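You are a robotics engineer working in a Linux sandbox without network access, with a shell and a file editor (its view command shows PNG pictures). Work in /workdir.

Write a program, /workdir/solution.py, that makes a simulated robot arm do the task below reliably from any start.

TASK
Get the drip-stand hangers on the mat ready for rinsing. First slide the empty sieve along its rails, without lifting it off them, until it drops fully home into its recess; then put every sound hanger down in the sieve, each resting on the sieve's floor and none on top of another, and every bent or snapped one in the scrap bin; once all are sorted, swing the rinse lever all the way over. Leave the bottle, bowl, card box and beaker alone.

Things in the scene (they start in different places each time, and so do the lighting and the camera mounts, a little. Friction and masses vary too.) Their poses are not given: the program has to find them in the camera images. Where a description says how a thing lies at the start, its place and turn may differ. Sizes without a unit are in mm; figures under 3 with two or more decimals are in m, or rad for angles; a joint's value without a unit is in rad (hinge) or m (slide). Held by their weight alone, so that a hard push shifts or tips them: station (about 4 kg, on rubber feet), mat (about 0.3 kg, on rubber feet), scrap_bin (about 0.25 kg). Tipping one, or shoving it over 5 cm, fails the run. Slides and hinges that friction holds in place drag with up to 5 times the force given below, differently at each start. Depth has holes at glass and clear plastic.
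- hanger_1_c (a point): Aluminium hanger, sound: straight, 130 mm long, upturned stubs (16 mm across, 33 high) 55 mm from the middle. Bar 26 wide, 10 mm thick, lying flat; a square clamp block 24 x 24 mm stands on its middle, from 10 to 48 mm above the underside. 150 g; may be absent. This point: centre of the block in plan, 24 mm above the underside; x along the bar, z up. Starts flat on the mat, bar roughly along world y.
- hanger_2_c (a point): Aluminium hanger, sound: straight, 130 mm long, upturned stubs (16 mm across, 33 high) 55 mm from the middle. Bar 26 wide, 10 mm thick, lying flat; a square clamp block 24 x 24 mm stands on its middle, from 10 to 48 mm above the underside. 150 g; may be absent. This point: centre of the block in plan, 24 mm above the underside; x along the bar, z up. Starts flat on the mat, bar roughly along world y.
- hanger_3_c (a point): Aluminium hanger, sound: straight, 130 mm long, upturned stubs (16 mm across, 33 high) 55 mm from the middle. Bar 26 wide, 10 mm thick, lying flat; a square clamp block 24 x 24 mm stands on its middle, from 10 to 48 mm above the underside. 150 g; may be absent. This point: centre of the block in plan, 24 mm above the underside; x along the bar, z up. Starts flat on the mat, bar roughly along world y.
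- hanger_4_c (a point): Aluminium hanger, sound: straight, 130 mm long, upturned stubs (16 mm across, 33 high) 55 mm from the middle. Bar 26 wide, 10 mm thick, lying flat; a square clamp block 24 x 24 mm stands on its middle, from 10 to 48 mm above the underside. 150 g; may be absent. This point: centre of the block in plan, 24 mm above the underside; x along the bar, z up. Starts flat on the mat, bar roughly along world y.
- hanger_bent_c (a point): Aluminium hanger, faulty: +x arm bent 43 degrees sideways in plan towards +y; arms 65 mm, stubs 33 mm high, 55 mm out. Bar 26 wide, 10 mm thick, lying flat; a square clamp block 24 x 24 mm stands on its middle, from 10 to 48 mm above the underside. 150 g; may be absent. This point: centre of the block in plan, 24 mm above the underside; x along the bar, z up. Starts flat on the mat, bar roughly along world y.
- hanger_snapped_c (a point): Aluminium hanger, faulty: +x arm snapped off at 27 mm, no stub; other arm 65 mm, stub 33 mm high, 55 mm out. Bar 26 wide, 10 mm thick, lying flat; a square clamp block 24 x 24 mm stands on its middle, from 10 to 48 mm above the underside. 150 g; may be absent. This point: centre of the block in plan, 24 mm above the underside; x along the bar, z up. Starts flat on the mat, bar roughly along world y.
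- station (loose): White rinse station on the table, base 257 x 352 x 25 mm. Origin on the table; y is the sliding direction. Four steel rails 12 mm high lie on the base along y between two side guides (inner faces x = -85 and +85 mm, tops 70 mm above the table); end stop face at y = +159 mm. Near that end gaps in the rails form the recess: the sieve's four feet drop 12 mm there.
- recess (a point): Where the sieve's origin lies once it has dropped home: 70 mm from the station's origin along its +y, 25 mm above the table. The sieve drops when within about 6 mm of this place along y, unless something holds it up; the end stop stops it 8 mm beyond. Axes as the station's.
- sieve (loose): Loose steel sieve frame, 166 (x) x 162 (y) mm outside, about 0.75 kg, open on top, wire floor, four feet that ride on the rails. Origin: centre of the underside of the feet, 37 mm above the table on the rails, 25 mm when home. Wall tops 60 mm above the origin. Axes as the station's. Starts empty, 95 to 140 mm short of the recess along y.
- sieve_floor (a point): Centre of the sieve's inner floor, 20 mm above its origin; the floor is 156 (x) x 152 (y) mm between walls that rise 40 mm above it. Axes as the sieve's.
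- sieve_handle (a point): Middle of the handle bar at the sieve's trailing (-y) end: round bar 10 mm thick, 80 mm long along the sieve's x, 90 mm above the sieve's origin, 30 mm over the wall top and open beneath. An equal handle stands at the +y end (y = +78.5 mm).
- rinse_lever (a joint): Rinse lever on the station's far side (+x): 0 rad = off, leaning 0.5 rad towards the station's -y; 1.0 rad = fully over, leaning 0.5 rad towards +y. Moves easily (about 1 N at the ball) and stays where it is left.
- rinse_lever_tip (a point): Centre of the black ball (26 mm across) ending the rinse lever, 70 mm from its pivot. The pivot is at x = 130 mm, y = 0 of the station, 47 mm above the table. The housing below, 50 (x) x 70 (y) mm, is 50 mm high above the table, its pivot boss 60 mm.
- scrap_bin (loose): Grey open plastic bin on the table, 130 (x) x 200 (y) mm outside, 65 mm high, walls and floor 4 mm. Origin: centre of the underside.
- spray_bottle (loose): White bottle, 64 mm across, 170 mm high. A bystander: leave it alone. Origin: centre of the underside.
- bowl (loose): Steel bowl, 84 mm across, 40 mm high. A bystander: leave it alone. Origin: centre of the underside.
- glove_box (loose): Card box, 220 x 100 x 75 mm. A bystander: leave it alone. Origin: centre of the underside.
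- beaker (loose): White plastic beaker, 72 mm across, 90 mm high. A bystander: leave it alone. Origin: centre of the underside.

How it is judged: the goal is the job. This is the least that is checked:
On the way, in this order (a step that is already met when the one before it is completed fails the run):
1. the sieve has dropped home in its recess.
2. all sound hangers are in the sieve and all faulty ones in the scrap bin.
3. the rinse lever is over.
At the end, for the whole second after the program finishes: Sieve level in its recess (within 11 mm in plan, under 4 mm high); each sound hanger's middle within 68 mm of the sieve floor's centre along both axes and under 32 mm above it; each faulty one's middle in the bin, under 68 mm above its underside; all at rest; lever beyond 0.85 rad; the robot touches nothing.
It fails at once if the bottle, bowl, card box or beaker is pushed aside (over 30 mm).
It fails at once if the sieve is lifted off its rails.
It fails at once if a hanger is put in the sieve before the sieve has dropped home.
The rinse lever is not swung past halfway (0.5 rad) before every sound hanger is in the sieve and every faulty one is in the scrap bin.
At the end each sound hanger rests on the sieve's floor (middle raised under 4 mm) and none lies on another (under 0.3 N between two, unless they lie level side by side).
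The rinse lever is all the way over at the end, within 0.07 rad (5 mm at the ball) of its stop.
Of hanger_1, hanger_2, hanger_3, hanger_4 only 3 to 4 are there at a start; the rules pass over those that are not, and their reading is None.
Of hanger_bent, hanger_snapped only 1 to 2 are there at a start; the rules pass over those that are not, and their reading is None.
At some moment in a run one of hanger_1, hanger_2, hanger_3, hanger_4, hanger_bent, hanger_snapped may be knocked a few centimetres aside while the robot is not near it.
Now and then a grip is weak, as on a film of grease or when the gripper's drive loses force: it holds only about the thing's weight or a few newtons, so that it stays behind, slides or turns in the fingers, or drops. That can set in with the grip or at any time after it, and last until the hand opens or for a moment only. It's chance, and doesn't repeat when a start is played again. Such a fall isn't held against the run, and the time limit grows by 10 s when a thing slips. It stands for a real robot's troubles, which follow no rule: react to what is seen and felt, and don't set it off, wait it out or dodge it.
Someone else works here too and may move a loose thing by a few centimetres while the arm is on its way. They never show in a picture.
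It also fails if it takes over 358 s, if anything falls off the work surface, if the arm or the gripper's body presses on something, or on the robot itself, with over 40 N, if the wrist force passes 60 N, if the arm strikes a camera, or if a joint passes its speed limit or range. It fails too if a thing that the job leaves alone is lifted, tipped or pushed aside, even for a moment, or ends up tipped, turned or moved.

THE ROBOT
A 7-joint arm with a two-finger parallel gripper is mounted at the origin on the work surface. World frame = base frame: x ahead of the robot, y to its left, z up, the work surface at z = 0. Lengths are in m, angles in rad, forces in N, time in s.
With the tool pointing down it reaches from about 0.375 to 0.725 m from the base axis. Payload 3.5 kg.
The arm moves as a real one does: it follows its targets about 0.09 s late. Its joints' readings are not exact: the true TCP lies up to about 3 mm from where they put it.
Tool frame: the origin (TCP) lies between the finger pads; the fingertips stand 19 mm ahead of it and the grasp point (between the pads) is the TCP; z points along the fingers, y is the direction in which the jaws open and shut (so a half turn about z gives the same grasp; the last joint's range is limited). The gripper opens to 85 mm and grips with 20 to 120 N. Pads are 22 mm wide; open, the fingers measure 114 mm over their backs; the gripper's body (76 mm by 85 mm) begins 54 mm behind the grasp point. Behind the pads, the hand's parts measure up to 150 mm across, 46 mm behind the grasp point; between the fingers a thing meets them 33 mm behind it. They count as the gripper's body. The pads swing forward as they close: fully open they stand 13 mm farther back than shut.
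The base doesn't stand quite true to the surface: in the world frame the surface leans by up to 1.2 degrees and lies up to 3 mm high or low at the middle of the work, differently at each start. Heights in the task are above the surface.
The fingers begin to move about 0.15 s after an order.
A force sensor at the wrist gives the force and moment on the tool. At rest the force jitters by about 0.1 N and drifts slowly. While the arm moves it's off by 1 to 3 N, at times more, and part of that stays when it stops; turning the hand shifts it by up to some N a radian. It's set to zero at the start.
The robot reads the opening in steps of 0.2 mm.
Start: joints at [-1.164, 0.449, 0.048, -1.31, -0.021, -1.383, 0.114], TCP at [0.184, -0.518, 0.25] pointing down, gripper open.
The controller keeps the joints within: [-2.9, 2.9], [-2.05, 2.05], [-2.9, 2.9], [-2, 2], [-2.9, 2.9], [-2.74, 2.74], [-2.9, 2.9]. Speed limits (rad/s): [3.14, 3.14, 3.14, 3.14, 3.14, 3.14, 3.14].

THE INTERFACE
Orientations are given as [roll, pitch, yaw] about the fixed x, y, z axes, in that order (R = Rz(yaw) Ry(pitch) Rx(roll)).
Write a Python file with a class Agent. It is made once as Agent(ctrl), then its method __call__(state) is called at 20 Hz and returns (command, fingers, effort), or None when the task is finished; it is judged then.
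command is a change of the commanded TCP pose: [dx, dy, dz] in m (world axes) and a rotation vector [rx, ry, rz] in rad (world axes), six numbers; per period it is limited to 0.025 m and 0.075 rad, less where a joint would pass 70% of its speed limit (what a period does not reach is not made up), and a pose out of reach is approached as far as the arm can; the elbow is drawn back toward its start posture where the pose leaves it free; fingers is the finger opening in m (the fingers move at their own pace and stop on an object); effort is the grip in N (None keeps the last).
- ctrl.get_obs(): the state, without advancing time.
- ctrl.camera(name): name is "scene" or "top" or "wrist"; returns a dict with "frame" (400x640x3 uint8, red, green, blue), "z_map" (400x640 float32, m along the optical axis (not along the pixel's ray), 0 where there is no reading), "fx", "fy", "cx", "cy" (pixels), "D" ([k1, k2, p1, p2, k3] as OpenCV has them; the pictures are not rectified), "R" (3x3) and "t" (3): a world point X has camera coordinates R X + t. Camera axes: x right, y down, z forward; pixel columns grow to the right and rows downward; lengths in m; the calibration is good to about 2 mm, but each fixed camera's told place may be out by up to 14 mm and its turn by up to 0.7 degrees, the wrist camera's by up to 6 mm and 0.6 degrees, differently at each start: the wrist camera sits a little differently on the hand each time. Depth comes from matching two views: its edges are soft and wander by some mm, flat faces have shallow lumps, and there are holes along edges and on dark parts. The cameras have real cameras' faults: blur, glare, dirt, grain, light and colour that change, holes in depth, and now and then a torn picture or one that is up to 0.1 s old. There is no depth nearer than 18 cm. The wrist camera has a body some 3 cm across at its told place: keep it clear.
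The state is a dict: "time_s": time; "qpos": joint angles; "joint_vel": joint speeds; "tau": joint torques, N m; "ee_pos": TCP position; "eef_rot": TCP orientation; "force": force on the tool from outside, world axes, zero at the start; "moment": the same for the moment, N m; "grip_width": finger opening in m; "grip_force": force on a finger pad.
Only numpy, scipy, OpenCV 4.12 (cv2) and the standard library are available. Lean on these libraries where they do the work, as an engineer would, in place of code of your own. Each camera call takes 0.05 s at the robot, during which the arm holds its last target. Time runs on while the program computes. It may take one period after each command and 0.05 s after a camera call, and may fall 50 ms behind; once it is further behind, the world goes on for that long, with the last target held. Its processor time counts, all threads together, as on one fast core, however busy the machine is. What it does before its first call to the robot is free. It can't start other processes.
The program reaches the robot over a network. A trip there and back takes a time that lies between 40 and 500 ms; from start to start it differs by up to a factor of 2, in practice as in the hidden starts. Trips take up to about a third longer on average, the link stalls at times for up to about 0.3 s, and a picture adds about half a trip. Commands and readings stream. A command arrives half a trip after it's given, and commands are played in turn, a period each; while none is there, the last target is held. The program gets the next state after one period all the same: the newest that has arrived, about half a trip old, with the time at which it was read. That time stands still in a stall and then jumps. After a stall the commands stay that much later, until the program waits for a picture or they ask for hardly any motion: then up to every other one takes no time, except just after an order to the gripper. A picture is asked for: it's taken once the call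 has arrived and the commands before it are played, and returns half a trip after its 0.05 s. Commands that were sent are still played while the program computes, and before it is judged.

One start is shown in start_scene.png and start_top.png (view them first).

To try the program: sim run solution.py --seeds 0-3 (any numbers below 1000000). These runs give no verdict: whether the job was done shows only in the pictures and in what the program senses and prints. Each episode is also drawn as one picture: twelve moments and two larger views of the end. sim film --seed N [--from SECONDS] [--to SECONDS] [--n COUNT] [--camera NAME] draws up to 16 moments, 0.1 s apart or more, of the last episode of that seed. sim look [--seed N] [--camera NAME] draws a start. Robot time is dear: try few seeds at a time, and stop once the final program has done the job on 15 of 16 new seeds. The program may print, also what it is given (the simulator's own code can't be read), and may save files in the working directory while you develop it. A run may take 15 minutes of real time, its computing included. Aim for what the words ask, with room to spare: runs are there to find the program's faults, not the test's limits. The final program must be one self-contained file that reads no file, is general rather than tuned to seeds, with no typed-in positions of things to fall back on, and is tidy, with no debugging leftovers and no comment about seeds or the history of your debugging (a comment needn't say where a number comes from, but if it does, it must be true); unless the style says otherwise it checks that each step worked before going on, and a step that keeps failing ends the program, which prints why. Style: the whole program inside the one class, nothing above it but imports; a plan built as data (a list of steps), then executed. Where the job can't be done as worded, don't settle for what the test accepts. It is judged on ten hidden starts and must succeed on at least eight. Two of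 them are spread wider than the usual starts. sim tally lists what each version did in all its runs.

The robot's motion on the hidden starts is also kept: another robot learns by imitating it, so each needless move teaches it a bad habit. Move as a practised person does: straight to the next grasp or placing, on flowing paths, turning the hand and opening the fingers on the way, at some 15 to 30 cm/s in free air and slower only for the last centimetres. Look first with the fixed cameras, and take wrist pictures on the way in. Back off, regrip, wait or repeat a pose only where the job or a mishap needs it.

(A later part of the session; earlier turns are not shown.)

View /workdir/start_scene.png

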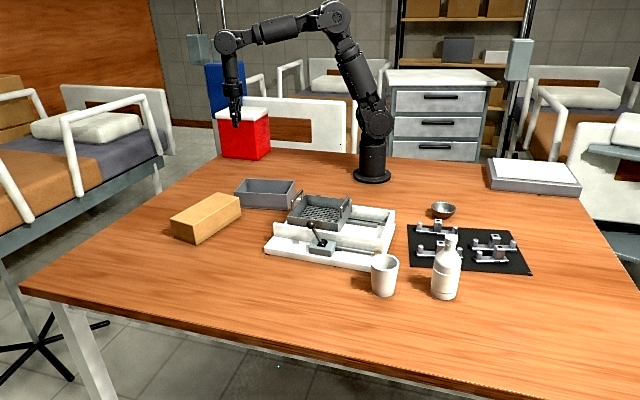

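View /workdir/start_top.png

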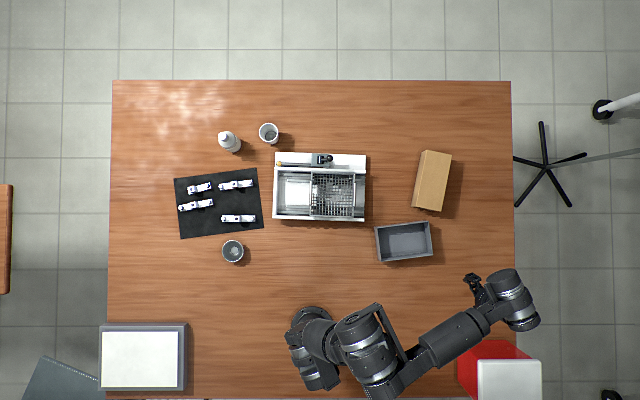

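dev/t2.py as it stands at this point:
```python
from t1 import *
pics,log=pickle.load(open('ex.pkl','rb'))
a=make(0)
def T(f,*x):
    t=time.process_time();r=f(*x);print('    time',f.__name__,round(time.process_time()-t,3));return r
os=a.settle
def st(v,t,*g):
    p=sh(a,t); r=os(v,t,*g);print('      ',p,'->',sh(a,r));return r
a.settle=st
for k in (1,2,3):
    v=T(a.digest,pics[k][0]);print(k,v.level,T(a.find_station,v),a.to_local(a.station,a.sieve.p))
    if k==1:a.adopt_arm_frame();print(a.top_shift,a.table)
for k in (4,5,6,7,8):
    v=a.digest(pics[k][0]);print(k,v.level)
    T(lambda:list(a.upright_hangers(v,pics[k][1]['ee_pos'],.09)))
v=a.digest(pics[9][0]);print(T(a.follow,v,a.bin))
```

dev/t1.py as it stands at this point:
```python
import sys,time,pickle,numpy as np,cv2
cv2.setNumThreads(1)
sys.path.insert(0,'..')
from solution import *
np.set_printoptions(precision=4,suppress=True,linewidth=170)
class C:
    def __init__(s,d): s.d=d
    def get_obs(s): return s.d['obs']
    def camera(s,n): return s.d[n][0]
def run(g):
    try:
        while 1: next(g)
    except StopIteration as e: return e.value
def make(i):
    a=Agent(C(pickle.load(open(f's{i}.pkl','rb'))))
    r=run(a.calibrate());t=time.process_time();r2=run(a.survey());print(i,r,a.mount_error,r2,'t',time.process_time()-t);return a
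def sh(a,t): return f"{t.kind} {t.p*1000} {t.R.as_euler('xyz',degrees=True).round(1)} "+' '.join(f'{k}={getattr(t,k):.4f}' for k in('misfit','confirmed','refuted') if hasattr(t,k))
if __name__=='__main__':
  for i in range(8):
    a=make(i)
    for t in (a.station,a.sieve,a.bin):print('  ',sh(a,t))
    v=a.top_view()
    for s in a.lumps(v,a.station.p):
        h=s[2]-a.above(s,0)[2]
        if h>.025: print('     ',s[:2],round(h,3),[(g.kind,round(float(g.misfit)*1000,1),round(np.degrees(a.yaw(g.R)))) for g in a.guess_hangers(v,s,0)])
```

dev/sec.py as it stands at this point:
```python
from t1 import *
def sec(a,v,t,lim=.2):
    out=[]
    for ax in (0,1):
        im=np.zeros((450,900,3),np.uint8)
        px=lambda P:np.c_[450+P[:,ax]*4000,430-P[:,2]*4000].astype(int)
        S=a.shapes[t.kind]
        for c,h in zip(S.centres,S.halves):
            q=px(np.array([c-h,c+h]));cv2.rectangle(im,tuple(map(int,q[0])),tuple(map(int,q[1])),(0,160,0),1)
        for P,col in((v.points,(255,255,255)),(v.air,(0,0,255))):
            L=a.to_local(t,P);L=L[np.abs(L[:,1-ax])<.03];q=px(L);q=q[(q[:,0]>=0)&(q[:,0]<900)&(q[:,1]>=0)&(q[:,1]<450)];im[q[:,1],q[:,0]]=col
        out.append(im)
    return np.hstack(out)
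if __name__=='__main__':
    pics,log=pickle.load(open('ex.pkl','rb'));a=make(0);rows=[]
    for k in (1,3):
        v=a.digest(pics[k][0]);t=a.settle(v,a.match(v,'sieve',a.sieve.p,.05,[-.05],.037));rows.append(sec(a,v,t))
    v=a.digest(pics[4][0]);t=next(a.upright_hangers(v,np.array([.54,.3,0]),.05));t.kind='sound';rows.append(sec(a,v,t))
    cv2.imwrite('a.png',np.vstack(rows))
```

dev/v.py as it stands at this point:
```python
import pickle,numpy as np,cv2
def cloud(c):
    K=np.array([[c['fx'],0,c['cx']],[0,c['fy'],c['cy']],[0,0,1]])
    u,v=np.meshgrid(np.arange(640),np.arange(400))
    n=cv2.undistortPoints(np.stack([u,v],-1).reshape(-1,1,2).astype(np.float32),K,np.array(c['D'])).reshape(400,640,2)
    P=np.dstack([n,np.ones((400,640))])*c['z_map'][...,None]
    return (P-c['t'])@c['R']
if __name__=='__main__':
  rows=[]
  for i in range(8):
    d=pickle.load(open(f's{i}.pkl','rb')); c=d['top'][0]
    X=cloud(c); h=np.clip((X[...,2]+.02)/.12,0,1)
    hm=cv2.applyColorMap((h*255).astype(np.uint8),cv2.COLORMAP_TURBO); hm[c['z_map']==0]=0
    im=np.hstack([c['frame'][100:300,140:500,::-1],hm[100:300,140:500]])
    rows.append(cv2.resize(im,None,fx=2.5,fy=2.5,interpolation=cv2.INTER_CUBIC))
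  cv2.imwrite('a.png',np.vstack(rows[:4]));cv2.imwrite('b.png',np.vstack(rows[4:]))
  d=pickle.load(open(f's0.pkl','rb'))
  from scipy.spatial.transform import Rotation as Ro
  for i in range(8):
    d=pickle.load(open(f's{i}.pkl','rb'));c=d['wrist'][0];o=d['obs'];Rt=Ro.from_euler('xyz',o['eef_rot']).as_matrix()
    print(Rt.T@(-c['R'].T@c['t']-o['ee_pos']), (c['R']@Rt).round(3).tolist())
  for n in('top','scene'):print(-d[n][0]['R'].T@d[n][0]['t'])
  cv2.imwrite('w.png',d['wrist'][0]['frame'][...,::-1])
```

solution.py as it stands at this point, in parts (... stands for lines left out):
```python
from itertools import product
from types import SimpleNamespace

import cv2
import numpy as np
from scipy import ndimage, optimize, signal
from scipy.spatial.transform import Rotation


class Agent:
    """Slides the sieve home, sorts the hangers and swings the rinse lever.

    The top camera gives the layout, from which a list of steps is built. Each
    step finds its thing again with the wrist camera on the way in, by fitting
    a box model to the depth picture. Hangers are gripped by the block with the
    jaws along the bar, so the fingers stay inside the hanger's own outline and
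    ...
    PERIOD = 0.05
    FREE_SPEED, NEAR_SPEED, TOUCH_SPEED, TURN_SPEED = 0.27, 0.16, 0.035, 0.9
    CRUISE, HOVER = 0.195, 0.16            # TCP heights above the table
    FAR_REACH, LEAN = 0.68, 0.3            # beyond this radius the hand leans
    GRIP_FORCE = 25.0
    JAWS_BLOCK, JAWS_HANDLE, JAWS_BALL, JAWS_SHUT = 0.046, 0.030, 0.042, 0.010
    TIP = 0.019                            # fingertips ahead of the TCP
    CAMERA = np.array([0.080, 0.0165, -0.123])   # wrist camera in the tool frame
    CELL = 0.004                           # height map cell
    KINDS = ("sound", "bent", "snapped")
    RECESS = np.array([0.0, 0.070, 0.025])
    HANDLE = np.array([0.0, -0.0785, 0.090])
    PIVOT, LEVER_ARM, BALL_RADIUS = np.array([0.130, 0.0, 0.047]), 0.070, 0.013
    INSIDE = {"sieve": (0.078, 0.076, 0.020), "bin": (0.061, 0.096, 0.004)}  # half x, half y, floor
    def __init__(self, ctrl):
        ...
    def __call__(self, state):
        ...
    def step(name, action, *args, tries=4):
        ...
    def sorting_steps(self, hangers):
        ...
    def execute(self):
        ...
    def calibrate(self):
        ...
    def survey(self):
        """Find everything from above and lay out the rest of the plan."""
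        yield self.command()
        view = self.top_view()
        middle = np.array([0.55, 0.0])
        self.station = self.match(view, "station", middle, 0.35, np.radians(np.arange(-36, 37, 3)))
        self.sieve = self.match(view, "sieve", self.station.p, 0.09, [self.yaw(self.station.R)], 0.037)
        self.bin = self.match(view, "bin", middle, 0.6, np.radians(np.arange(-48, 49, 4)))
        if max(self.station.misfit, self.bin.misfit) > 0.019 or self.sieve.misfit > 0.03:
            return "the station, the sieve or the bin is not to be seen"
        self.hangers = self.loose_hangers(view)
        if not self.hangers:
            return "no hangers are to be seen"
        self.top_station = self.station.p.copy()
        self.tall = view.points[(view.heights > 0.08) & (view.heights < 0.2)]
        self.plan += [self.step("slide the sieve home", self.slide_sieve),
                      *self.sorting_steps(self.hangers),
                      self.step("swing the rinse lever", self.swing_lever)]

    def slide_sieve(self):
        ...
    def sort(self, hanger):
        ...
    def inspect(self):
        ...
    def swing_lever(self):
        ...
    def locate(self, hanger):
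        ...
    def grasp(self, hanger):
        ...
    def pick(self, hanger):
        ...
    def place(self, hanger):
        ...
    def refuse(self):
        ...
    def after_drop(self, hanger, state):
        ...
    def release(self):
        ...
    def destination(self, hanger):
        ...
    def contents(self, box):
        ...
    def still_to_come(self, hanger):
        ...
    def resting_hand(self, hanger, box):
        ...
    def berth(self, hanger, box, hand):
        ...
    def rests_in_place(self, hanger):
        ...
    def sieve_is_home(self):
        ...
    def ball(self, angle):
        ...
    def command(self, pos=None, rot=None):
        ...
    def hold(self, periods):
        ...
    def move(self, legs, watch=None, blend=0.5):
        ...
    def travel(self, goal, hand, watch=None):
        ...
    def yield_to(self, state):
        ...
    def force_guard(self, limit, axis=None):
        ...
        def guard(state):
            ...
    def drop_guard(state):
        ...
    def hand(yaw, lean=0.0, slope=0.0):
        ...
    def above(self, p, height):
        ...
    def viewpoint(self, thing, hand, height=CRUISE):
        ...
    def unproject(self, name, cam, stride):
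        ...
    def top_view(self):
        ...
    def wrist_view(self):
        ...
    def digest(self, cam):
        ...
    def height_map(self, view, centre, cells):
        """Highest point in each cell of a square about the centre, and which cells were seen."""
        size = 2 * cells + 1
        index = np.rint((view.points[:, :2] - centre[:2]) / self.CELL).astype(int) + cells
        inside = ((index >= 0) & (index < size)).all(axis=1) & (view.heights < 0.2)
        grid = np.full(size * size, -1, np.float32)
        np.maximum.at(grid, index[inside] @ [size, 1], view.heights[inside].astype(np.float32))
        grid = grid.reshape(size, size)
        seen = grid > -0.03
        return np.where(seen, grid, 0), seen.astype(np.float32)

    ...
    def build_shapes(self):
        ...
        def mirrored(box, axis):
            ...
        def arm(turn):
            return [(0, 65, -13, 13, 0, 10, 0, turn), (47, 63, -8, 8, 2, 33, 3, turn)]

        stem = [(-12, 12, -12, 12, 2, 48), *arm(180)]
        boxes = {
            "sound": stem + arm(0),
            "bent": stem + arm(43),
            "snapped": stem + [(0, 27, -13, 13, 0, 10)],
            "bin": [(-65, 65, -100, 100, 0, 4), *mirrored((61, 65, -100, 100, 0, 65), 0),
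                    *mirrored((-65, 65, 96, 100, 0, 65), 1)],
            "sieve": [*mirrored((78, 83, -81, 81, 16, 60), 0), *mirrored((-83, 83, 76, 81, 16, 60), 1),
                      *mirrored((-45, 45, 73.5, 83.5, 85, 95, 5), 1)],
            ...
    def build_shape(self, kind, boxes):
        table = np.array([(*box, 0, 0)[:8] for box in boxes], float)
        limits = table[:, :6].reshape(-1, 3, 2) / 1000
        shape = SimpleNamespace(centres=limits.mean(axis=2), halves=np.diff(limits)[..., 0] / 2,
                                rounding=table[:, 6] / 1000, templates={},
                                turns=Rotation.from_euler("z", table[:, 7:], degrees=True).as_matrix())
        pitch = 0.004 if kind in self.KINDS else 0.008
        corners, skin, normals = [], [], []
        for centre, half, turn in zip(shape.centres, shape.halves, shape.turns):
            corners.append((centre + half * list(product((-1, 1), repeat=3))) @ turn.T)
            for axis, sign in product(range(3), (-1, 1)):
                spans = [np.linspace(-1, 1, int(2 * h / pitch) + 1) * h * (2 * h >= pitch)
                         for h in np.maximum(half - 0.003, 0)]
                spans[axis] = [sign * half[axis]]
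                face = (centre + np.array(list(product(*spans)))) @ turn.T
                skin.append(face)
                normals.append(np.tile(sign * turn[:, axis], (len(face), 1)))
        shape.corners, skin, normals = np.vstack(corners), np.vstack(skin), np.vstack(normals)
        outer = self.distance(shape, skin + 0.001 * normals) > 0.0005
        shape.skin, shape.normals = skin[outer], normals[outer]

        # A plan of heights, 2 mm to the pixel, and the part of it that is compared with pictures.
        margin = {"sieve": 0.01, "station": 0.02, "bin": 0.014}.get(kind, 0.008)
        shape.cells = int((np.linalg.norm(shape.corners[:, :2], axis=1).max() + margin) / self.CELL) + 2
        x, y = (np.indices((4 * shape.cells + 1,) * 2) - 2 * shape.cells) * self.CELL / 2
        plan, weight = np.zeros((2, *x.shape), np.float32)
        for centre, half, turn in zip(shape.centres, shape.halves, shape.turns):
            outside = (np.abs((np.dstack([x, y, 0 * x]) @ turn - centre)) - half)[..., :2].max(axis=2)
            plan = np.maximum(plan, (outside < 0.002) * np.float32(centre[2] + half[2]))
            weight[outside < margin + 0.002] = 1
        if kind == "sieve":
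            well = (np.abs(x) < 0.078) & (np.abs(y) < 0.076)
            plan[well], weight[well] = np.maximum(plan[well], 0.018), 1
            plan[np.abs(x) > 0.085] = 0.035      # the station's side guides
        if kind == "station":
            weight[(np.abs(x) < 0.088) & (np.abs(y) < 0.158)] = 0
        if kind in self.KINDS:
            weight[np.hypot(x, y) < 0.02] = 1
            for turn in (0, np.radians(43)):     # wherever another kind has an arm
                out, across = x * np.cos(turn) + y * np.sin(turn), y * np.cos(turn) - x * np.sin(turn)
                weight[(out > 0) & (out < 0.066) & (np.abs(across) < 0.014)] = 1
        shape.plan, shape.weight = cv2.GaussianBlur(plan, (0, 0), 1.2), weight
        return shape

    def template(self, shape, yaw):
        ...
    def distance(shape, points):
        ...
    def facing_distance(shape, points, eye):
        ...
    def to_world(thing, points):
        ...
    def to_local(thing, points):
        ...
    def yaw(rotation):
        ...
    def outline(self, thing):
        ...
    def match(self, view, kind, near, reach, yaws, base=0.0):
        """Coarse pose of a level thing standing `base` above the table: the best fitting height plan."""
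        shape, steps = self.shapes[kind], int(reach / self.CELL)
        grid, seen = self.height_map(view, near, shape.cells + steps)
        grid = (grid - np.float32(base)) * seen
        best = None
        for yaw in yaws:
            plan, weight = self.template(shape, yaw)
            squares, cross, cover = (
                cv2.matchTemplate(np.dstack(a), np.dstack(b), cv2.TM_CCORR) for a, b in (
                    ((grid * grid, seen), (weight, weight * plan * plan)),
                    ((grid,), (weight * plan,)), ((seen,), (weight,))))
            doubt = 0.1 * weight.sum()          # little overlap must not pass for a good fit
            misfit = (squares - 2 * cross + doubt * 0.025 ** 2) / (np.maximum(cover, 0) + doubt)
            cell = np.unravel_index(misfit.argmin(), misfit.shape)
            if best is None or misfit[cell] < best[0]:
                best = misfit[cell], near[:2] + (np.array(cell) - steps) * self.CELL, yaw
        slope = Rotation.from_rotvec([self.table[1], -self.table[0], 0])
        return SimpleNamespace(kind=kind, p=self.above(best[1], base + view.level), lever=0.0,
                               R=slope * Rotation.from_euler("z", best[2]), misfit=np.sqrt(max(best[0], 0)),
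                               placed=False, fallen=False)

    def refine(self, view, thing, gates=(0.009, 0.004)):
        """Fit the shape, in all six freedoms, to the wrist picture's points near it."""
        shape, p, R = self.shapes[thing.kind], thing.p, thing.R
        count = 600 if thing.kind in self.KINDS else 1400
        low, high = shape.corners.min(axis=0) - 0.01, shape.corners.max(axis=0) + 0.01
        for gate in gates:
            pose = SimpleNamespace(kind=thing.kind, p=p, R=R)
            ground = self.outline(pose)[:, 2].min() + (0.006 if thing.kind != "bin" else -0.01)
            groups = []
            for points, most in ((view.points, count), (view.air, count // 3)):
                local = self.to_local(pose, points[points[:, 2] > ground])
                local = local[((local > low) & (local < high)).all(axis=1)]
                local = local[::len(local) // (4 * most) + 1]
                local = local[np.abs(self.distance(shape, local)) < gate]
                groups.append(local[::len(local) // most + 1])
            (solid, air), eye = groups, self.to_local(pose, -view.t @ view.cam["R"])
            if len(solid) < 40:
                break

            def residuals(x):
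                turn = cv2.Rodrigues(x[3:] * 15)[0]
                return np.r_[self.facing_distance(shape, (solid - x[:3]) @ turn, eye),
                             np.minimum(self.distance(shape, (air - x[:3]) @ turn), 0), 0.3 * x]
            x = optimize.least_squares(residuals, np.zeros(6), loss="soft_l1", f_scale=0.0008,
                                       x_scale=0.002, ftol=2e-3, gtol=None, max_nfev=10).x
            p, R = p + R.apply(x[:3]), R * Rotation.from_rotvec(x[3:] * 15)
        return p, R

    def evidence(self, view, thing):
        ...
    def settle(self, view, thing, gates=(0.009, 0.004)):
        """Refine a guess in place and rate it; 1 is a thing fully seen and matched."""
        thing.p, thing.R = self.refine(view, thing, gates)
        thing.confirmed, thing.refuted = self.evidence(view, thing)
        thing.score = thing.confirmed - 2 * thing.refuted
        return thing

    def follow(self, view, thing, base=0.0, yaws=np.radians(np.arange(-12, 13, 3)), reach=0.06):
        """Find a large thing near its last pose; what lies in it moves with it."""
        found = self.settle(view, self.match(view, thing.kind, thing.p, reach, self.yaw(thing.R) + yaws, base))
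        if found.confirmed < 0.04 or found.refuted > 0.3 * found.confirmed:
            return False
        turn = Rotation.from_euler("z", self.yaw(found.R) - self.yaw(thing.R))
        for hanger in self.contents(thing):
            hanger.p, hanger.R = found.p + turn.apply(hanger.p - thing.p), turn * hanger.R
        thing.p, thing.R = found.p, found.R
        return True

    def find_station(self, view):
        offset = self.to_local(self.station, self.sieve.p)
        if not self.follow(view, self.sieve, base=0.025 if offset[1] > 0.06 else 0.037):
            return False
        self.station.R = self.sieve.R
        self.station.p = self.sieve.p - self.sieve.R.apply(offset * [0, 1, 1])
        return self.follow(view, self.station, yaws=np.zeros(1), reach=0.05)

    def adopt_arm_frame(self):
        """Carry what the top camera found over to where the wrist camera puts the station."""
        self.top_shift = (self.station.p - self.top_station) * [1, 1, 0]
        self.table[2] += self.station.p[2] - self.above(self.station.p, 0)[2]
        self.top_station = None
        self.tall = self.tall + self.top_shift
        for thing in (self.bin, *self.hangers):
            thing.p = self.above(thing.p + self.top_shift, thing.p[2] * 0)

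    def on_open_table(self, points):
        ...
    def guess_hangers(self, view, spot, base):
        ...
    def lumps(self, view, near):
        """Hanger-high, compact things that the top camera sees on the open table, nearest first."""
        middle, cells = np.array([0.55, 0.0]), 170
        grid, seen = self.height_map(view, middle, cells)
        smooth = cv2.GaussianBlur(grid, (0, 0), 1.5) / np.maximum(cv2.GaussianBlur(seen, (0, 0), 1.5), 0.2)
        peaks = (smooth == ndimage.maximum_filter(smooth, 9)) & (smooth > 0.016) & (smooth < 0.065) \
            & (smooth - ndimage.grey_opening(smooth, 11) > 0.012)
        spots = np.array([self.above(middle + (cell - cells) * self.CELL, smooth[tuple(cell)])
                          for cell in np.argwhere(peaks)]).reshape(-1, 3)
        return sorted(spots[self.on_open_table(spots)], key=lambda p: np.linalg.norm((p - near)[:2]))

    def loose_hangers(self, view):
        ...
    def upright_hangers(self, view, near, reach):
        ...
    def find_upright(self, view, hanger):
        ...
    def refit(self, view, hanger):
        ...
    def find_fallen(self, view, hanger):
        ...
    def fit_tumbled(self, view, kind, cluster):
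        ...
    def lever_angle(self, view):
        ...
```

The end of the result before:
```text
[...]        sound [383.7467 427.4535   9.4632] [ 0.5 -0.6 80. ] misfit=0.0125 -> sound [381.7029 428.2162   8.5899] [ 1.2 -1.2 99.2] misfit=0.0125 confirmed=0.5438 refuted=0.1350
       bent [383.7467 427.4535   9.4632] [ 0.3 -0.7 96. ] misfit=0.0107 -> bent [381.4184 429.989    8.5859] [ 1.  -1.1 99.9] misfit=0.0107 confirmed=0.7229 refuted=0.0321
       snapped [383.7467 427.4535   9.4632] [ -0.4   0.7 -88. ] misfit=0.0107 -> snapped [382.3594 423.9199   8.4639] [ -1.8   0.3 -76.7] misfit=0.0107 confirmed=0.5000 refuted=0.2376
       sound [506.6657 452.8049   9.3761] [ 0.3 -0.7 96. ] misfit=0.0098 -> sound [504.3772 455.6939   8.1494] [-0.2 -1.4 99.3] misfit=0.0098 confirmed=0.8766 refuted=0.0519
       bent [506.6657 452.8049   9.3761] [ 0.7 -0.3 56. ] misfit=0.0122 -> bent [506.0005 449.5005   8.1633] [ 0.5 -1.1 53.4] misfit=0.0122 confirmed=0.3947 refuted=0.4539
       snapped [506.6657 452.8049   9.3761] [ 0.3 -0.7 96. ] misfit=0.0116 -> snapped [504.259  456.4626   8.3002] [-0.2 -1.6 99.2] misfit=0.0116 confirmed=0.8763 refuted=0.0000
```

```bash
cd /workdir; cat > dev/ed.py <<'E'
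class Ed:
    def __enter__(s): s.s=open('/workdir/solution.py').read(); return s
    def __call__(s,a,b):
        assert s.s.count(a)==1,(s.s.count(a),a)
        s.s=s.s.replace(a,b)
    def __exit__(s,t,*a):
        if t is None: open('/workdir/solution.py','w').write(s.s)
E
cd dev; python3 - <<'E'
from ed import *
with Ed() as rep:
  rep('{"sieve": 0.01, "station": 0.02, "bin": 0.014}','{"sieve": 0.04, "station": 0.03, "bin": 0.014}')
  rep('''            plan[np.abs(x) > 0.085] = 0.035      # the station's side guides
''','''            plan[(np.abs(x) > 0.085) & (np.abs(x) < 0.099)] = 0.035      # the station's side guides
            weight[np.abs(x) > 0.11] = 0
''')
  rep('''        shape, steps = self.shapes[kind], int(reach / self.CELL)
        grid, seen = self.height_map(view, near, shape.cells + steps)
        grid = (grid - np.float32(base)) * seen
        best = None
        for yaw in yaws:
            plan, weight = self.template(shape, yaw)
            squares, cross, cover = (
                cv2.matchTemplate(np.dstack(a), np.dstack(b), cv2.TM_CCORR) for a, b in (
                    ((grid * grid, seen), (weight, weight * plan * plan)),
                    ((grid,), (weight * plan,)), ((seen,), (weight,))))
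''','''        shape, steps = self.shapes[kind], np.rint(np.ones(2) * reach / self.CELL).astype(int)
        grid, seen = self.height_map(view, near, shape.cells + steps)
        grid = (self.smoothed(grid, seen, 0.6) - np.float32(base)) * seen
        best = None
        for yaw in yaws:
            plan, weight = self.template(shape, yaw)
            observed, expected, cross, cover = (cv2.matchTemplate(a, b, cv2.TM_CCORR) for a, b in (
                (grid * grid, weight), (seen, weight * plan * plan), (grid, weight * plan), (seen, weight)))
''')
  rep("(squares - 2 * cross + doubt","(observed + expected - 2 * cross + doubt")
  rep('''in each cell of a square about the centre, and which cells were seen."""
        size = 2 * cells + 1
''','''in each cell, out to `cells` each way from the centre, and which were seen."""
        size = 2 * np.ones(2, int) * cells + 1
''')
  rep('''np.full(size * size, -1, np.float32)
        np.maximum.at(grid, index[inside] @ [size, 1], view.heights[inside].astype(np.float32))
        grid = grid.reshape(size, size)
        seen = grid > -0.03
        return np.where(seen, grid, 0), seen.astype(np.float32)
''','''np.full(size.prod(), -1, np.float32)
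        np.maximum.at(grid, index[inside] @ [size[1], 1], view.heights[inside].astype(np.float32))
        grid = grid.reshape(size)
        seen = grid > -0.03
        return np.where(seen, grid, 0), seen.astype(np.float32)

    @staticmethod
    def smoothed(grid, seen, sigma):
        return cv2.GaussianBlur(grid, (0, 0), sigma) / np.maximum(cv2.GaussianBlur(seen, (0, 0), sigma), 0.2)
''')
  rep('''        grid, seen = self.height_map(view, middle, cells)
        smooth = cv2.GaussianBlur(grid, (0, 0), 1.5) / np.maximum(cv2.GaussianBlur(seen, (0, 0), 1.5), 0.2)
''','''        smooth = self.smoothed(*self.height_map(view, middle, cells), 1.5)
''')
  rep("yaws=np.zeros(1), reach=0.05)","yaws=np.zeros(1), reach=np.array([0.004, 0.05]))")
  rep('"station", middle, 0.35,','"station", middle, np.array([0.2, 0.4]),')
  rep('"bin", middle, 0.6,','"bin", middle, np.array([0.32, 0.58]),')
E
OMP_NUM_THREADS=1 python3 t2.py | head -16;OMP_NUM_THREADS=1 python3 t1.py | grep -E "None|misfit"
```

```text
0 None [-0.0027 -0.0062  0.0016] None t 0.984120277
    time digest 0.01
       sieve [590.     -68.      32.9617] [ 0.7  0.4 -3. ] misfit=0.0140 -> sieve [588.2846 -64.3084  37.1272] [ 1.4  0.3 -3.2] misfit=0.0140 confirmed=0.7592 refuted=0.0468
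       station [589.6994 -39.8911  -3.7055] [ 0.7  0.4 -3.2] misfit=0.0175 -> station [589.9689 -34.5663   0.8726] [ 1.5  0.2 -3.2] misfit=0.0175 confirmed=0.1774 refuted=0.0000
    time find_station 0.09
1 -0.0029614886996043215 True [-0.0002 -0.0288  0.037 ]
[-0.      0.0054  0.    ] [-0.0069  0.0118  0.0054]
    time digest 0.004
       sieve [592.2846 -68.3084  32.9877] [ 0.7  0.4 -3.2] misfit=0.0182 -> sieve [589.0368 -64.8898  37.5888] [ 1.4  0.2 -3.2] misfit=0.0182 confirmed=0.4167 refuted=0.0133
       station [586.5578 -39.1997  -3.6302] [ 0.7  0.4 -3.2] misfit=0.0176 -> station [591.0141 -34.5593   1.3566] [ 1.6  0.3 -3.4] misfit=0.0176 confirmed=0.1627 refuted=0.0000
    time find_station 0.093
2 -0.004471875052047438 True [-0.0004 -0.0294  0.037 ]
    time digest 0.004
       sieve [589.0368 -68.8898  35.8718] [ 0.7  0.4 -3.2] misfit=0.0175 -> sieve [586.5797 -64.4591  34.2813] [ 1.6  0.3 -3.1] misfit=0.0175 confirmed=0.3700 refuted=0.0067
       station [588.0121 -18.0614  -0.5232] [ 0.7  0.4 -3.1] misfit=0.0187 -> station [593.1148  12.3547  -0.642 ] [ 1.4  0.4 -0.9] misfit=0.0187 confirmed=0.2084 refuted=0.1352
    time find_station 0.103
0 None [-0.0027 -0.0062  0.0016] None t 1.0048018239999998
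   station [590.     -40.      -0.7474] [ 0.7  0.4 -3. ] misfit=0.0118
   sieve [590.     -68.      35.9232] [ 0.7  0.4 -3. ] misfit=0.0172
   bin [ 298.     -320.       -2.0205] [0.7 0.3 8. ] misfit=0.0121
1 None [ 0.0032 -0.0048  0.0014] None t 1.1178043610000001
   station [538.      20.       0.4256] [0.6 1.1 6. ] misfit=0.0111
   sieve [546.     -32.      36.7941] [0.6 1.1 6. ] misfit=0.0168
   bin [ 342.     -388.        0.7705] [0.6 1.1 4. ] misfit=0.0122
2 None [-0.0019 -0.0065 -0.0021] None t 0.8805501489999994
   station [ 546.     -108.       -1.8897] [ 1.  -0.2 -3. ] misfit=0.0117
   sieve [ 546.     -148.       34.4179] [ 1.  -0.2 -3. ] misfit=0.0167
   bin [ 406.     -408.       -7.7966] [ 1.  -0.2 -4. ] misfit=0.0120
3 None [-0.0014 -0.0025  0.0041] None t 0.9847533390000001
   station [ 546.    -208.       0.556] [-0.2 -0.9  3. ] misfit=0.0114
   sieve [ 550.     -260.       37.7724] [-0.2 -0.9  3. ] misfit=0.0174
   bin [ 350.     -276.       -2.2721] [-0.2 -0.9  4. ] misfit=0.0118
4 None [-0.001   0.0003 -0.0035] None t 1.1100702939999998
   station [570.     -68.      -0.2638] [-0.1  0.9 -3. ] misfit=0.0107
   sieve [ 570.     -124.       36.7876] [-0.1  0.9 -3. ] misfit=0.0169
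   bin [ 334.     -396.        3.8872] [-0.1  0.9 -4. ] misfit=0.0127
5 None [-0.0024  0.0027 -0.0001] None t 1.0912237309999995
   station [590.       4.      -0.0086] [1.  0.1 0. ] misfit=0.0109
   sieve [594.     -52.      36.0041] [1.  0.1 0. ] misfit=0.0192
   bin [ 370.     -228.       -3.6337] [1.  0.1 0. ] misfit=0.0119
6 None [-0.0025 -0.0036  0.0043] None t 0.9958668159999995
   station [522.     -56.       0.5383] [-0.2  0.7 -0. ] misfit=0.0119
   sieve [ 526.    -100.      37.626] [-0.2  0.7 -0. ] misfit=0.0178
   bin [ 414.     -380.        2.9563] [-0.3  0.7 -8. ] misfit=0.0125
7 None [ 0.0008 -0.0028  0.002 ] None t 0.9800225639999987
   station [486.     -60.      -1.9636] [ 0.9 -0.9 -0. ] misfit=0.0113
   sieve [490.     -92.      34.6074] [ 0.9 -0.9 -0. ] misfit=0.0173
   bin [ 350.     -376.       -9.0454] [ 1.  -0.8 -8. ] misfit=0.0122
```

```bash
cd /workdir/dev; python3 - <<'E'
from ed import *
with Ed() as rep:
  i=rep.s.index("    def follow(self"); j=rep.s.index("    def adopt_arm_frame")
  rep(rep.s[i:j],'''    def follow(self, view, box, base=0.0):
        """Find the sieve or the bin near its last pose; what lies in it moves with it."""
        yaws = self.yaw(box.R) + np.radians(np.arange(-16, 17, 4))
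        found = self.settle(view, self.match(view, box.kind, box.p, 0.07, yaws, base))
        if found.confirmed < 0.15 or found.refuted > 0.3 * found.confirmed:
            return False
        turn = Rotation.from_euler("z", self.yaw(found.R) - self.yaw(box.R))
        for hanger in self.contents(box):
            hanger.p, hanger.R = found.p + turn.apply(hanger.p - box.p), turn * hanger.R
        box.p, box.R = found.p, found.R
        return True

    def find_station(self, view):
        """Find the sieve, then the station beneath it by trying places along the rails."""
        last = self.to_local(self.station, self.sieve.p)[1]
        if not self.follow(view, self.sieve, base=0.025 if last > 0.06 else 0.037):
            return False
        guesses = [SimpleNamespace(kind="station", R=self.sieve.R, p=self.to_world(self.sieve, [0, -y, -z]))
                   for y in last + np.arange(-0.048, 0.049, 0.004)
                   for z in ((0.025, 0.031, 0.037) if abs(y - self.RECESS[1]) < 0.012 else (0.037,))]
        found = self.settle(view, max(guesses, key=lambda g: np.dot(self.evidence(view, g), [1, -2])))
        if found.confirmed < 0.05 or found.refuted > 0.3 * found.confirmed:
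            return False
        self.station.p, self.station.R = found.p, found.R
        return True

''')
E
OMP_NUM_THREADS=1 python3 t2.py | head -16
cat > mk.py <<'E'
# builds a logging wrapper around solution.py
import sys
s=open('/workdir/solution.py').read().replace('class Agent:','class Base:')
s+='''

import pickle, time, os
class Tap:
    def __init__(s,c,a): s.c=c; s.a=a
    def get_obs(s): return s.c.get_obs()
    def camera(s,n):
        c=s.c.camera(n); s.a.pics.append((n,c,s.a.state['time_s'],s.a.snap())); return c
def f(t): return f"{t.kind} {np.round(t.p*1000,1)} {t.R.as_euler('xyz',degrees=True).round(1)}"
class Agent(Base):
    def __init__(s,c):
        s.pics=[];s.log=[];s.txt=[];super().__init__(Tap(c,s))
    def snap(s):
        return pickle.dumps({k:getattr(s,k) for k in('station','sieve','bin','hangers','table','tall','mount_error','top_shift','pos','rot')})
    def say(s,*a): s.txt.append(f"{s.state['time_s']:.1f} "+' '.join(map(str,a)))
    def __call__(s,st):
        try: r=super().__call__(st)
        except Exception:
            import traceback; print(traceback.format_exc()); r=None
        s.log.append((st,s.pos.copy(),s.jaws))
        if r is None or len(s.log)%1500==0:
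            tag='%d_%d'%(round(s.top0[0]*1000),round(s.top0[1]*1000))
            if r is None: print('tag',tag,'t',round(st['time_s'],1),[h.kind[:2] for h in s.hangers])
            pickle.dump((s.pics,s.log),open(f'/workdir/dev/runs/{tag}.pkl','wb')); open(f'/workdir/dev/runs/{tag}.txt','w').write('\\n'.join(s.txt)+'\\n')
        return r
    def survey(s):
        r=yield from super().survey(); s.top0=s.station.p.copy(); s.say('mount',s.mount_error.round(4),[f(h) for h in s.hangers]); return r
    def settle(s,v,t,*g):
        r=super().settle(v,t,*g); s.say('  fit',len(s.pics)-1,f(r),round(r.confirmed,2),round(r.refuted,2),s.to_local(s.sieve,r.p).round(4)*1000); return r
    def find_station(s,v):
        r=super().find_station(v); s.say('station',r,(s.to_local(s.station,s.sieve.p)*1000).round(1)); return r
    def yield_to(s,st):
        s.say('CONTACT',st['force'].round(1),((st['ee_pos']-s.pos)*1000).round(1)); yield from super().yield_to(st)
    def lever_angle(s,v):
        r=super().lever_angle(v); s.say('lever',r); print('lever',r); return r
    def grasp(s,h):
        r=super().grasp(h); s.say('grasp',r[0].round(4),r[1].as_euler('xyz',degrees=True).round()); return r
    def berth(s,h,b,hand):
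        r=super().berth(h,b,hand); s.say('berth',(s.to_local(b,r)*1000).round(1)); return r
'''
if len(sys.argv)>1: s+=open(sys.argv[1]).read()
open('/workdir/dev/logged.py','w').write(s)
E
mkdir -p runs; python3 mk.py; cd ..; sim run dev/logged.py --seeds 0-0; cat dev/runs/*.txt
```

```text
0 None [-0.0027 -0.0062  0.0016] None t 0.9589294689999999
    time digest 0.01
       sieve [590.     -68.      32.9617] [ 0.7  0.4 -3. ] misfit=0.0140 -> sieve [588.2846 -64.3084  37.1272] [ 1.4  0.3 -3.2] misfit=0.0140 confirmed=0.7592 refuted=0.0468
       station [589.9236 -31.8985   0.9219] [ 1.4  0.3 -3.2]  -> station [590.0206 -34.3678   0.8373] [ 1.5  0.2 -3.2] confirmed=0.1737 refuted=0.0000
    time find_station 0.088
1 -0.0029614886996043215 True [-0.0002 -0.029   0.0371]
[0.     0.0056 0.    ] [-0.0069  0.0118  0.0053]
    time digest 0.003
       sieve [592.2846 -68.3084  32.9877] [ 0.7  0.4 -3.2] misfit=0.0182 -> sieve [589.0368 -64.8898  37.5888] [ 1.4  0.2 -3.2] misfit=0.0182 confirmed=0.4167 refuted=0.0133
       station [590.5697 -34.9869   1.322 ] [ 1.4  0.2 -3.2]  -> station [596.9663 -36.9692   1.3182] [ 1.6  0.4 -5.6] confirmed=0.1575 refuted=0.0151
    time find_station 0.088
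2 -0.004434657872363985 True [-0.0054 -0.0276  0.037 ]
    time digest 0.003
       sieve [589.0368 -68.8898  35.8718] [ 0.7  0.4 -3.2] misfit=0.0175 -> sieve [586.5797 -64.4591  34.2813] [ 1.6  0.3 -3.1] misfit=0.0175 confirmed=0.3700 refuted=0.0067
       station [587.913  -35.9028  -1.9248] [ 1.6  0.3 -3.1]  -> station [592.1924 -35.347   -1.7549] [ 1.4  0.4 -1. ] confirmed=0.2483 refuted=0.0107
    time find_station 0.086
seed 0: ran (8.42 s, 0.99 s of it while the program computed)
  peaks (forces smoothed over 0.04 s; joint_speed as a share of its limit): {'wrist_N': 4.8, 'joint_speed': 0.16}
  printed:
    5.0 s, slide the sieve home: the station is not where it was
    5.7 s, slide the sieve home: the station is not where it was
    6.3 s, slide the sieve home: the station is not where it was
    6.9 s, slide the sieve home: the station is not where it was
    Giving up: could not slide the sieve home: the station is not where it was
    tag 590_-40 t 6.4 ['so', 'so', 'so', 'so', 'be']
seed 0 drawn, picture: /workdir/pics/film_10_0.png
1 run
0.4 mount [-0.003  -0.0055  0.0034] ['sound [474.  280.    3.7] [  0.2  -0.7 104. ]', 'sound [550.  304.    3.5] [ 0.3 -0.7 96. ]', 'sound [454.  440.    5.7] [ 1.00e-01 -7.00e-01  1.12e+02]', 'sound [514.  456.    5.4] [  0.2  -0.7 104. ]', 'bent [386. 432.   6.] [ 0.3 -0.7 96. ]']
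5.0   fit 2 sieve [581.6 -68.3  27.9] [-4.5  8.6 -3.4] 0.26 0.15 [-8.4 -0.8 -8.1]
5.0 station False [  1.2 -27.6  37. ]
5.7   fit 3 sieve [582.9 -67.6  30.4] [-3.9  6.8 -3.3] 0.31 0.11 [-7.1 -0.1 -5.7]
5.7 station False [  1.2 -27.6  37. ]
6.3   fit 4 sieve [581.6 -68.5  28.4] [-4.7  8.2 -3.4] 0.28 0.14 [-8.3 -1.  -7.7]
6.3 station False [  1.2 -27.6  37. ]
6.9   fit 5 sieve [581.9 -69.4  28.9] [-5.2  7.9 -3.9] 0.28 0.14 [-7.9 -1.9 -7.1]
6.9 station False [  1.2 -27.6  37. ]
```

```bash
cd /workdir/dev; cat > rp.py <<'E'
from sec import *
from v import cloud
def load(tag,k):
    pics,log=pickle.load(open(f'runs/{tag}.pkl','rb'))
    a=Agent(C({'obs':log[0][0]})); a.__dict__.update(pickle.loads(pics[k][3]))
    return a,(a.digest(pics[k][1]) if pics[k][0]=='wrist' else pics[k][1]),pics,log
def show(c):
    X=cloud(c); h=np.clip((X[...,2]+.02)/.15,0,1)
    hm=cv2.applyColorMap((h*255).astype(np.uint8),cv2.COLORMAP_TURBO); hm[c['z_map']==0]=0
    return np.hstack([c['frame'][...,::-1],hm])
E
python3 - <<'E'
from rp import *
a,v,pics,log=load('590_-40',2)
t=a.match(v,'sieve',a.sieve.p,.07,[-.05],.037);print(sh(a,t),v.level,a.pos)
s1=sec(a,v,t)
for g in(.009,.004,.004):
    a.settle(v,t,(g,));print(sh(a,t))
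cv2.imwrite('a.png',np.vstack([np.pad(show(pics[2][1]),((0,0),(0,520),(0,0))),s1,sec(a,v,t)]))
E
```

View /workdir/dev/a.png

```text
sieve [590.     -64.      31.2542] [ 0.6  0.4 -2.9] misfit=0.0177 -0.00475200818231114 [ 0.5865 -0.1474  0.2081]
sieve [582.3966 -68.8084  28.2304] [-4.8  8.9 -3.3] misfit=0.0177 confirmed=0.2234 refuted=0.2268
sieve [580.9822 -67.8799  26.7724] [-4.   9.4 -3.4] misfit=0.0177 confirmed=0.2509 refuted=0.1603
sieve [580.7382 -67.0857  26.5171] [-3.   9.3 -3.4] misfit=0.0177 confirmed=0.2569 refuted=0.1111
```

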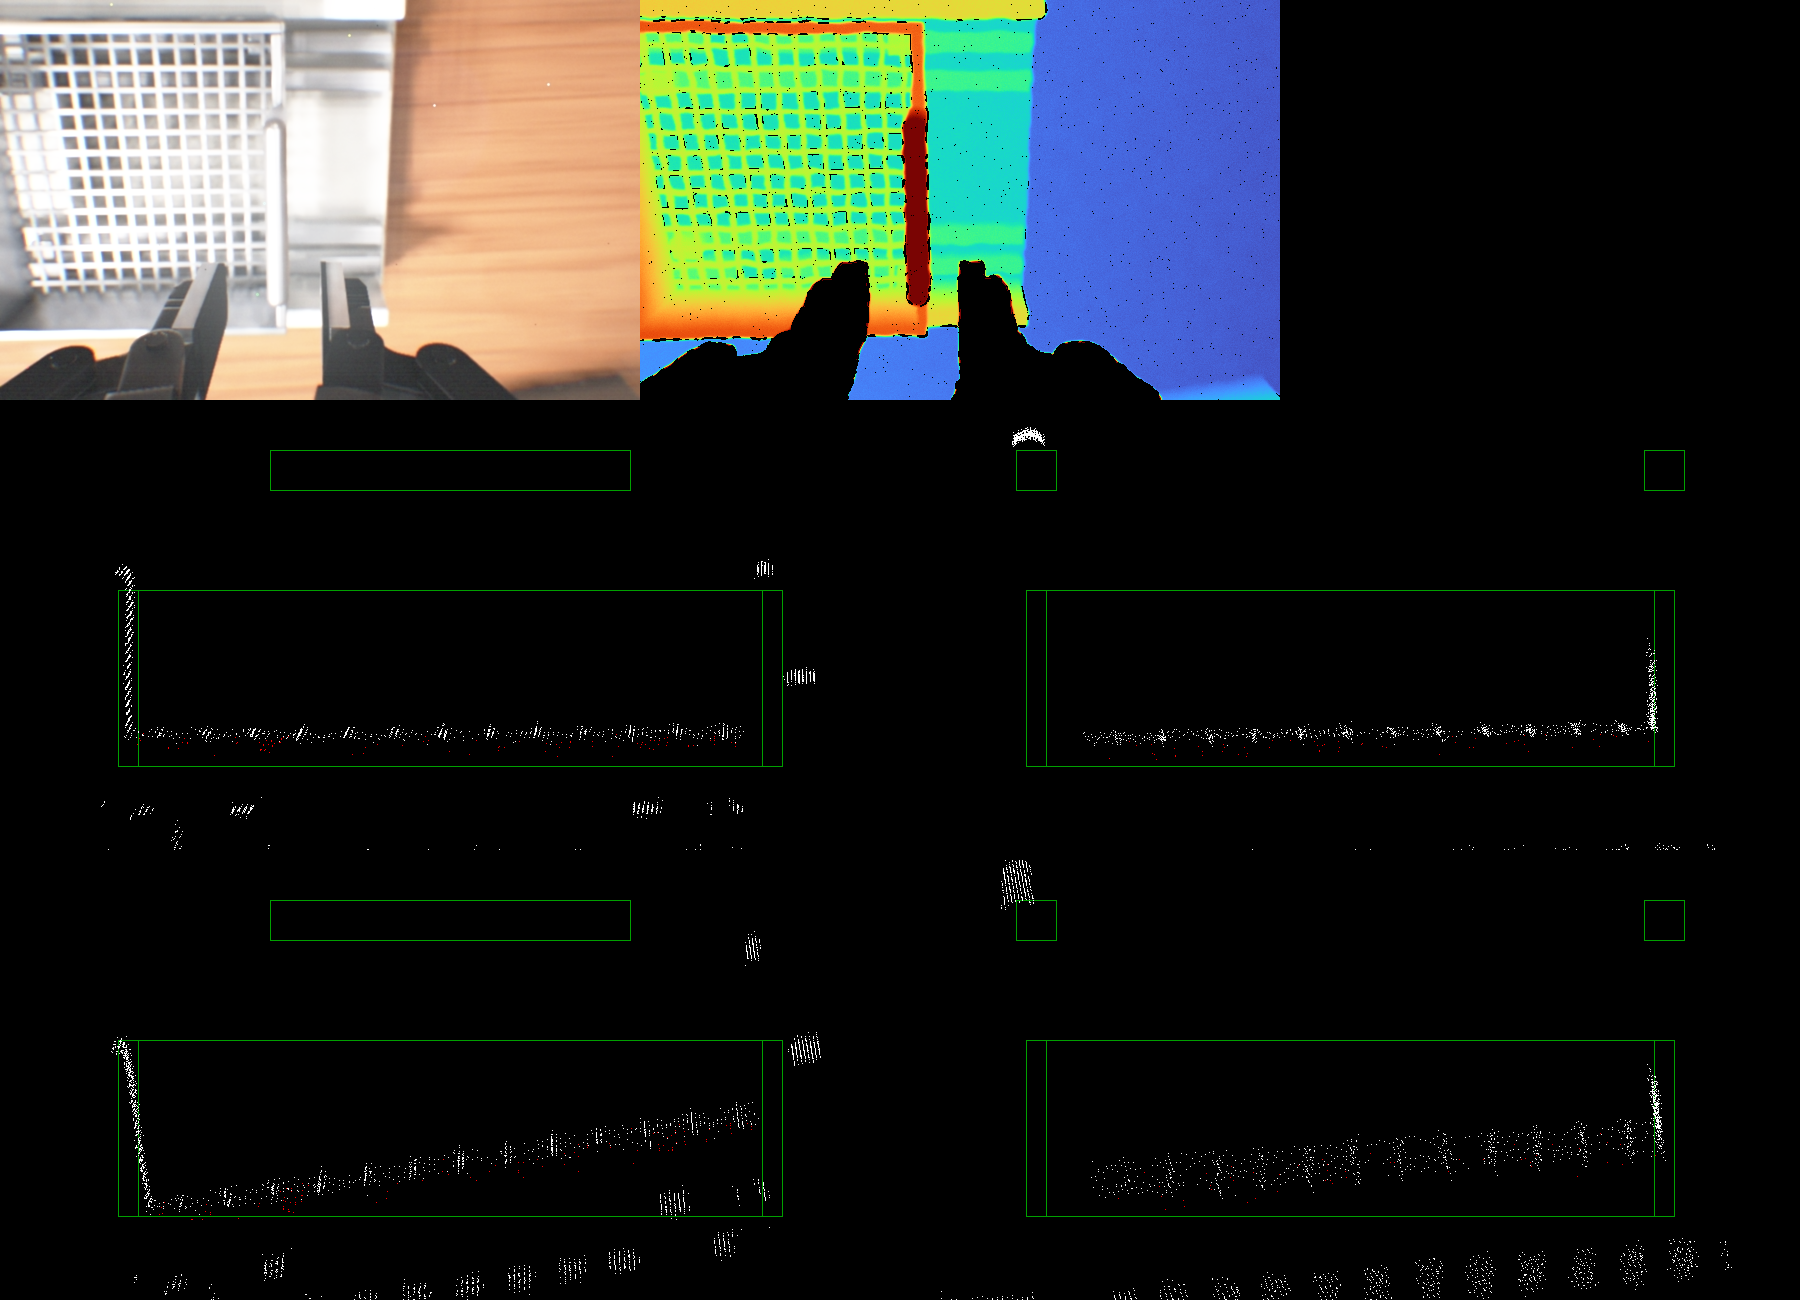

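```bash
cd /workdir/dev; python3 - <<'E'
from ed import *
with Ed() as rep:
  rep("*mirrored((-45, 45, 73.5, 83.5, 85, 95, 5), 1)],","*mirrored((-45, 45, 73.5, 83.5, 85, 95, 5), 1), (-78, 78, -76, 76, 19, 19.5)],")
  rep('''        shape.skin, shape.normals = skin[outer]''','''        if kind == "sieve":
            outer &= skin[:, 2] > 0.021      # the camera sees through the wire floor
        shape.skin, shape.normals = skin[outer]''')
  rep('''            well = (np.abs(x) < 0.078) & (np.abs(y) < 0.076)
            plan[well], weight[well] = np.maximum(plan[well], 0.018), 1
''','')
  rep('''(0.006 if thing.kind != "bin" else -0.01)''','''(0.006 if thing.kind in self.KINDS else -0.01)''')
  rep('''                local = self.to_local(pose, points[points[:, 2] > ground])
''','''                if thing.kind == "station":
                    points = points[(np.abs(self.to_local(self.sieve, points)) > [0.084, 0.084, 0.1]).any(axis=1)]
                local = self.to_local(pose, points[points[:, 2] > ground])
''')
  rep('loss="soft_l1", f_scale=0.0008','loss="cauchy", f_scale=gate / 4')
E
OMP_NUM_THREADS=1 python3 t2.py | grep -v "snapped\|bent"; python3 - <<'E'
from rp import *
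for k in (2,3,4,5):
  a,v,pics,log=load('590_-40',k)
  print(a.find_station(v),sh(a,a.sieve),sh(a,a.station),a.to_local(a.station,a.sieve.p))
E
```

```text
0 None [-0.0027 -0.0062  0.0016] None t 0.9657434429999999
    time digest 0.01
       sieve [590.     -68.      32.9617] [ 0.7  0.4 -3. ] misfit=0.0143 -> sieve [588.2721 -64.2486  36.8721] [ 1.5  0.3 -3.2] misfit=0.0143 confirmed=0.7757 refuted=0.0304
       station [589.8955 -31.7981   0.7025] [ 1.5  0.3 -3.2]  -> station [589.9473 -35.1131   0.7178] [ 1.5  0.3 -3.2] confirmed=0.1793 refuted=0.0000
    time find_station 0.084
1 -0.0029614886996043215 True [-0.0002 -0.0282  0.0369]
[-0.0001  0.0049  0.    ] [-0.0069  0.0118  0.0052]
    time digest 0.004
       sieve [592.2721 -68.2486  32.9885] [ 0.7  0.4 -3.2] misfit=0.0184 -> sieve [588.9763 -64.9114  37.2991] [ 1.4  0.3 -3.2] misfit=0.0184 confirmed=0.3764 refuted=0.0038
       station [590.4009 -35.8431   0.9906] [ 1.4  0.3 -3.2]  -> station [590.6798 -36.3412   1.4579] [ 1.6  0.2 -3.3] confirmed=0.1595 refuted=0.0018
    time find_station 0.086
2 -0.004323435530445536 True [-0.0002 -0.0276  0.0366]
    time digest 0.003
       sieve [588.9763 -68.9114  35.8719] [ 0.7  0.4 -3.2] misfit=0.0179 -> sieve [586.545  -64.473   34.2556] [ 1.6  0.3 -3.1] misfit=0.0179 confirmed=0.3688 refuted=0.0038
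       station [587.8623 -35.8663  -1.9496] [ 1.6  0.3 -3.1]  -> station [587.8025 -34.3218  -1.8864] [ 1.5  0.4 -3.2] confirmed=0.2525 refuted=0.0000
    time find_station 0.088
3 -0.0014550154129845797 True [ 0.0002 -0.0292  0.0369]
4 -0.002276963699033442
       sound [469.5524 279.3969   7.2875] [  0.2  -0.7 104. ] misfit=0.0090 -> sound [467.9291 281.1322   6.4057] [  0.7  -1.3 103. ] misfit=0.0090 confirmed=0.8882 refuted=0.0353
       sound [543.5524 303.3969   7.5235] [ 0.3 -0.7 96. ] misfit=0.0084 -> sound [542.401  304.4101   6.3303] [-0.3 -1.4 95.1] misfit=0.0084 confirmed=0.9065 refuted=0.0144
    time <lambda> 0.28
5 -0.0007486177779698183
       sound [447.8579 437.1202   9.412 ] [  0.1  -0.8 112. ] misfit=0.0092 -> sound [445.2766 439.0193   8.2607] [  0.1  -1.4 108.9] misfit=0.0092 confirmed=0.8377 refuted=0.0455
       sound [383.7467 427.4535   9.4632] [ 0.5 -0.6 80. ] misfit=0.0119 -> sound [381.7601 428.1908   8.6377] [ 1.2 -1.4 99. ] misfit=0.0119 confirmed=0.5401 refuted=0.1350
       sound [506.6657 452.8049   9.3761] [ 0.3 -0.7 96. ] misfit=0.0091 -> sound [504.3633 455.6841   8.1598] [-0.1 -1.4 99.3] misfit=0.0091 confirmed=0.8766 refuted=0.0519
    time <lambda> 0.439
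6 -0.0016661117936605135
       sound [544.6976 304.5631   8.0762] [ 0.3 -0.7 96. ] misfit=0.0090 -> sound [542.7079 305.3519   7.0246] [-0.6 -1.5 95.6] misfit=0.0090 confirmed=0.8417 refuted=0.0000
    time <lambda> 0.16
7 -0.0018640641756016
       sound [465.3681 283.5724   7.7416] [  0.2  -0.7 104. ] misfit=0.0087 -> sound [464.6382 281.5165   6.8349] [  0.8  -0.8 102.9] misfit=0.0087 confirmed=0.7857 refuted=0.0584
       sound [539.3681 305.5724   7.0537] [ 0.3 -0.7 96. ] misfit=0.0088 -> sound [540.7486 304.2851   6.0451] [ 0.9 -0.9 95.3] misfit=0.0088 confirmed=0.8117 refuted=0.0519
    time <lambda> 0.263
8 -0.0010718892631056691
       sound [468.9982 279.2509   6.6433] [  0.2  -0.7 104. ] misfit=0.0086 -> sound [468.9447 279.1447   5.7773] [ -1.   -0.9 102.7] misfit=0.0086 confirmed=0.8506 refuted=0.0584
       sound [541.6232 299.6259   7.49  ] [ 0.3 -0.7 96. ] misfit=0.0086 -> sound [543.0252 301.5167   6.4751] [-0.7 -0.8 95. ] misfit=0.0086 confirmed=0.8117 refuted=0.0519
    time <lambda> 0.28
       bin [ 301.9473 -319.1131   -3.8799] [0.7 0.3 8. ] misfit=0.0122 -> bin [ 302.4135 -315.8008   -3.3294] [ 1.4 -0.2  6.3] misfit=0.0122 confirmed=0.7285 refuted=0.0034
    time follow 0.05
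True
True sieve [587.9144 -64.1033  36.1115] [ 1.4  0.3 -3.1] misfit=0.0175 station [590.6114 -34.9663  -0.0459] [ 1.5  0.1 -3.6] misfit=0.0119 [-0.0009 -0.0283  0.0369]
True sieve [587.8434 -64.0929  36.0665] [ 1.5  0.2 -3. ] misfit=0.0175 station [589.7333 -35.7018   0.0265] [ 1.6  0.2 -3.3] misfit=0.0119 [-0.0003 -0.0274  0.0368]
True sieve [587.839  -64.1471  36.0776] [ 1.4  0.3 -3.1] misfit=0.0175 station [590.0294 -35.4762   0.0271] [ 1.6  0.2 -3.4] misfit=0.0119 [-0.0006 -0.0278  0.0368]
True sieve [587.7891 -64.0758  36.0294] [ 1.4  0.3 -3.1] misfit=0.0175 station [590.2937 -35.4685  -0.0463] [ 1.5  0.2 -3.5] misfit=0.0119 [-0.0009 -0.0277  0.0368]
```

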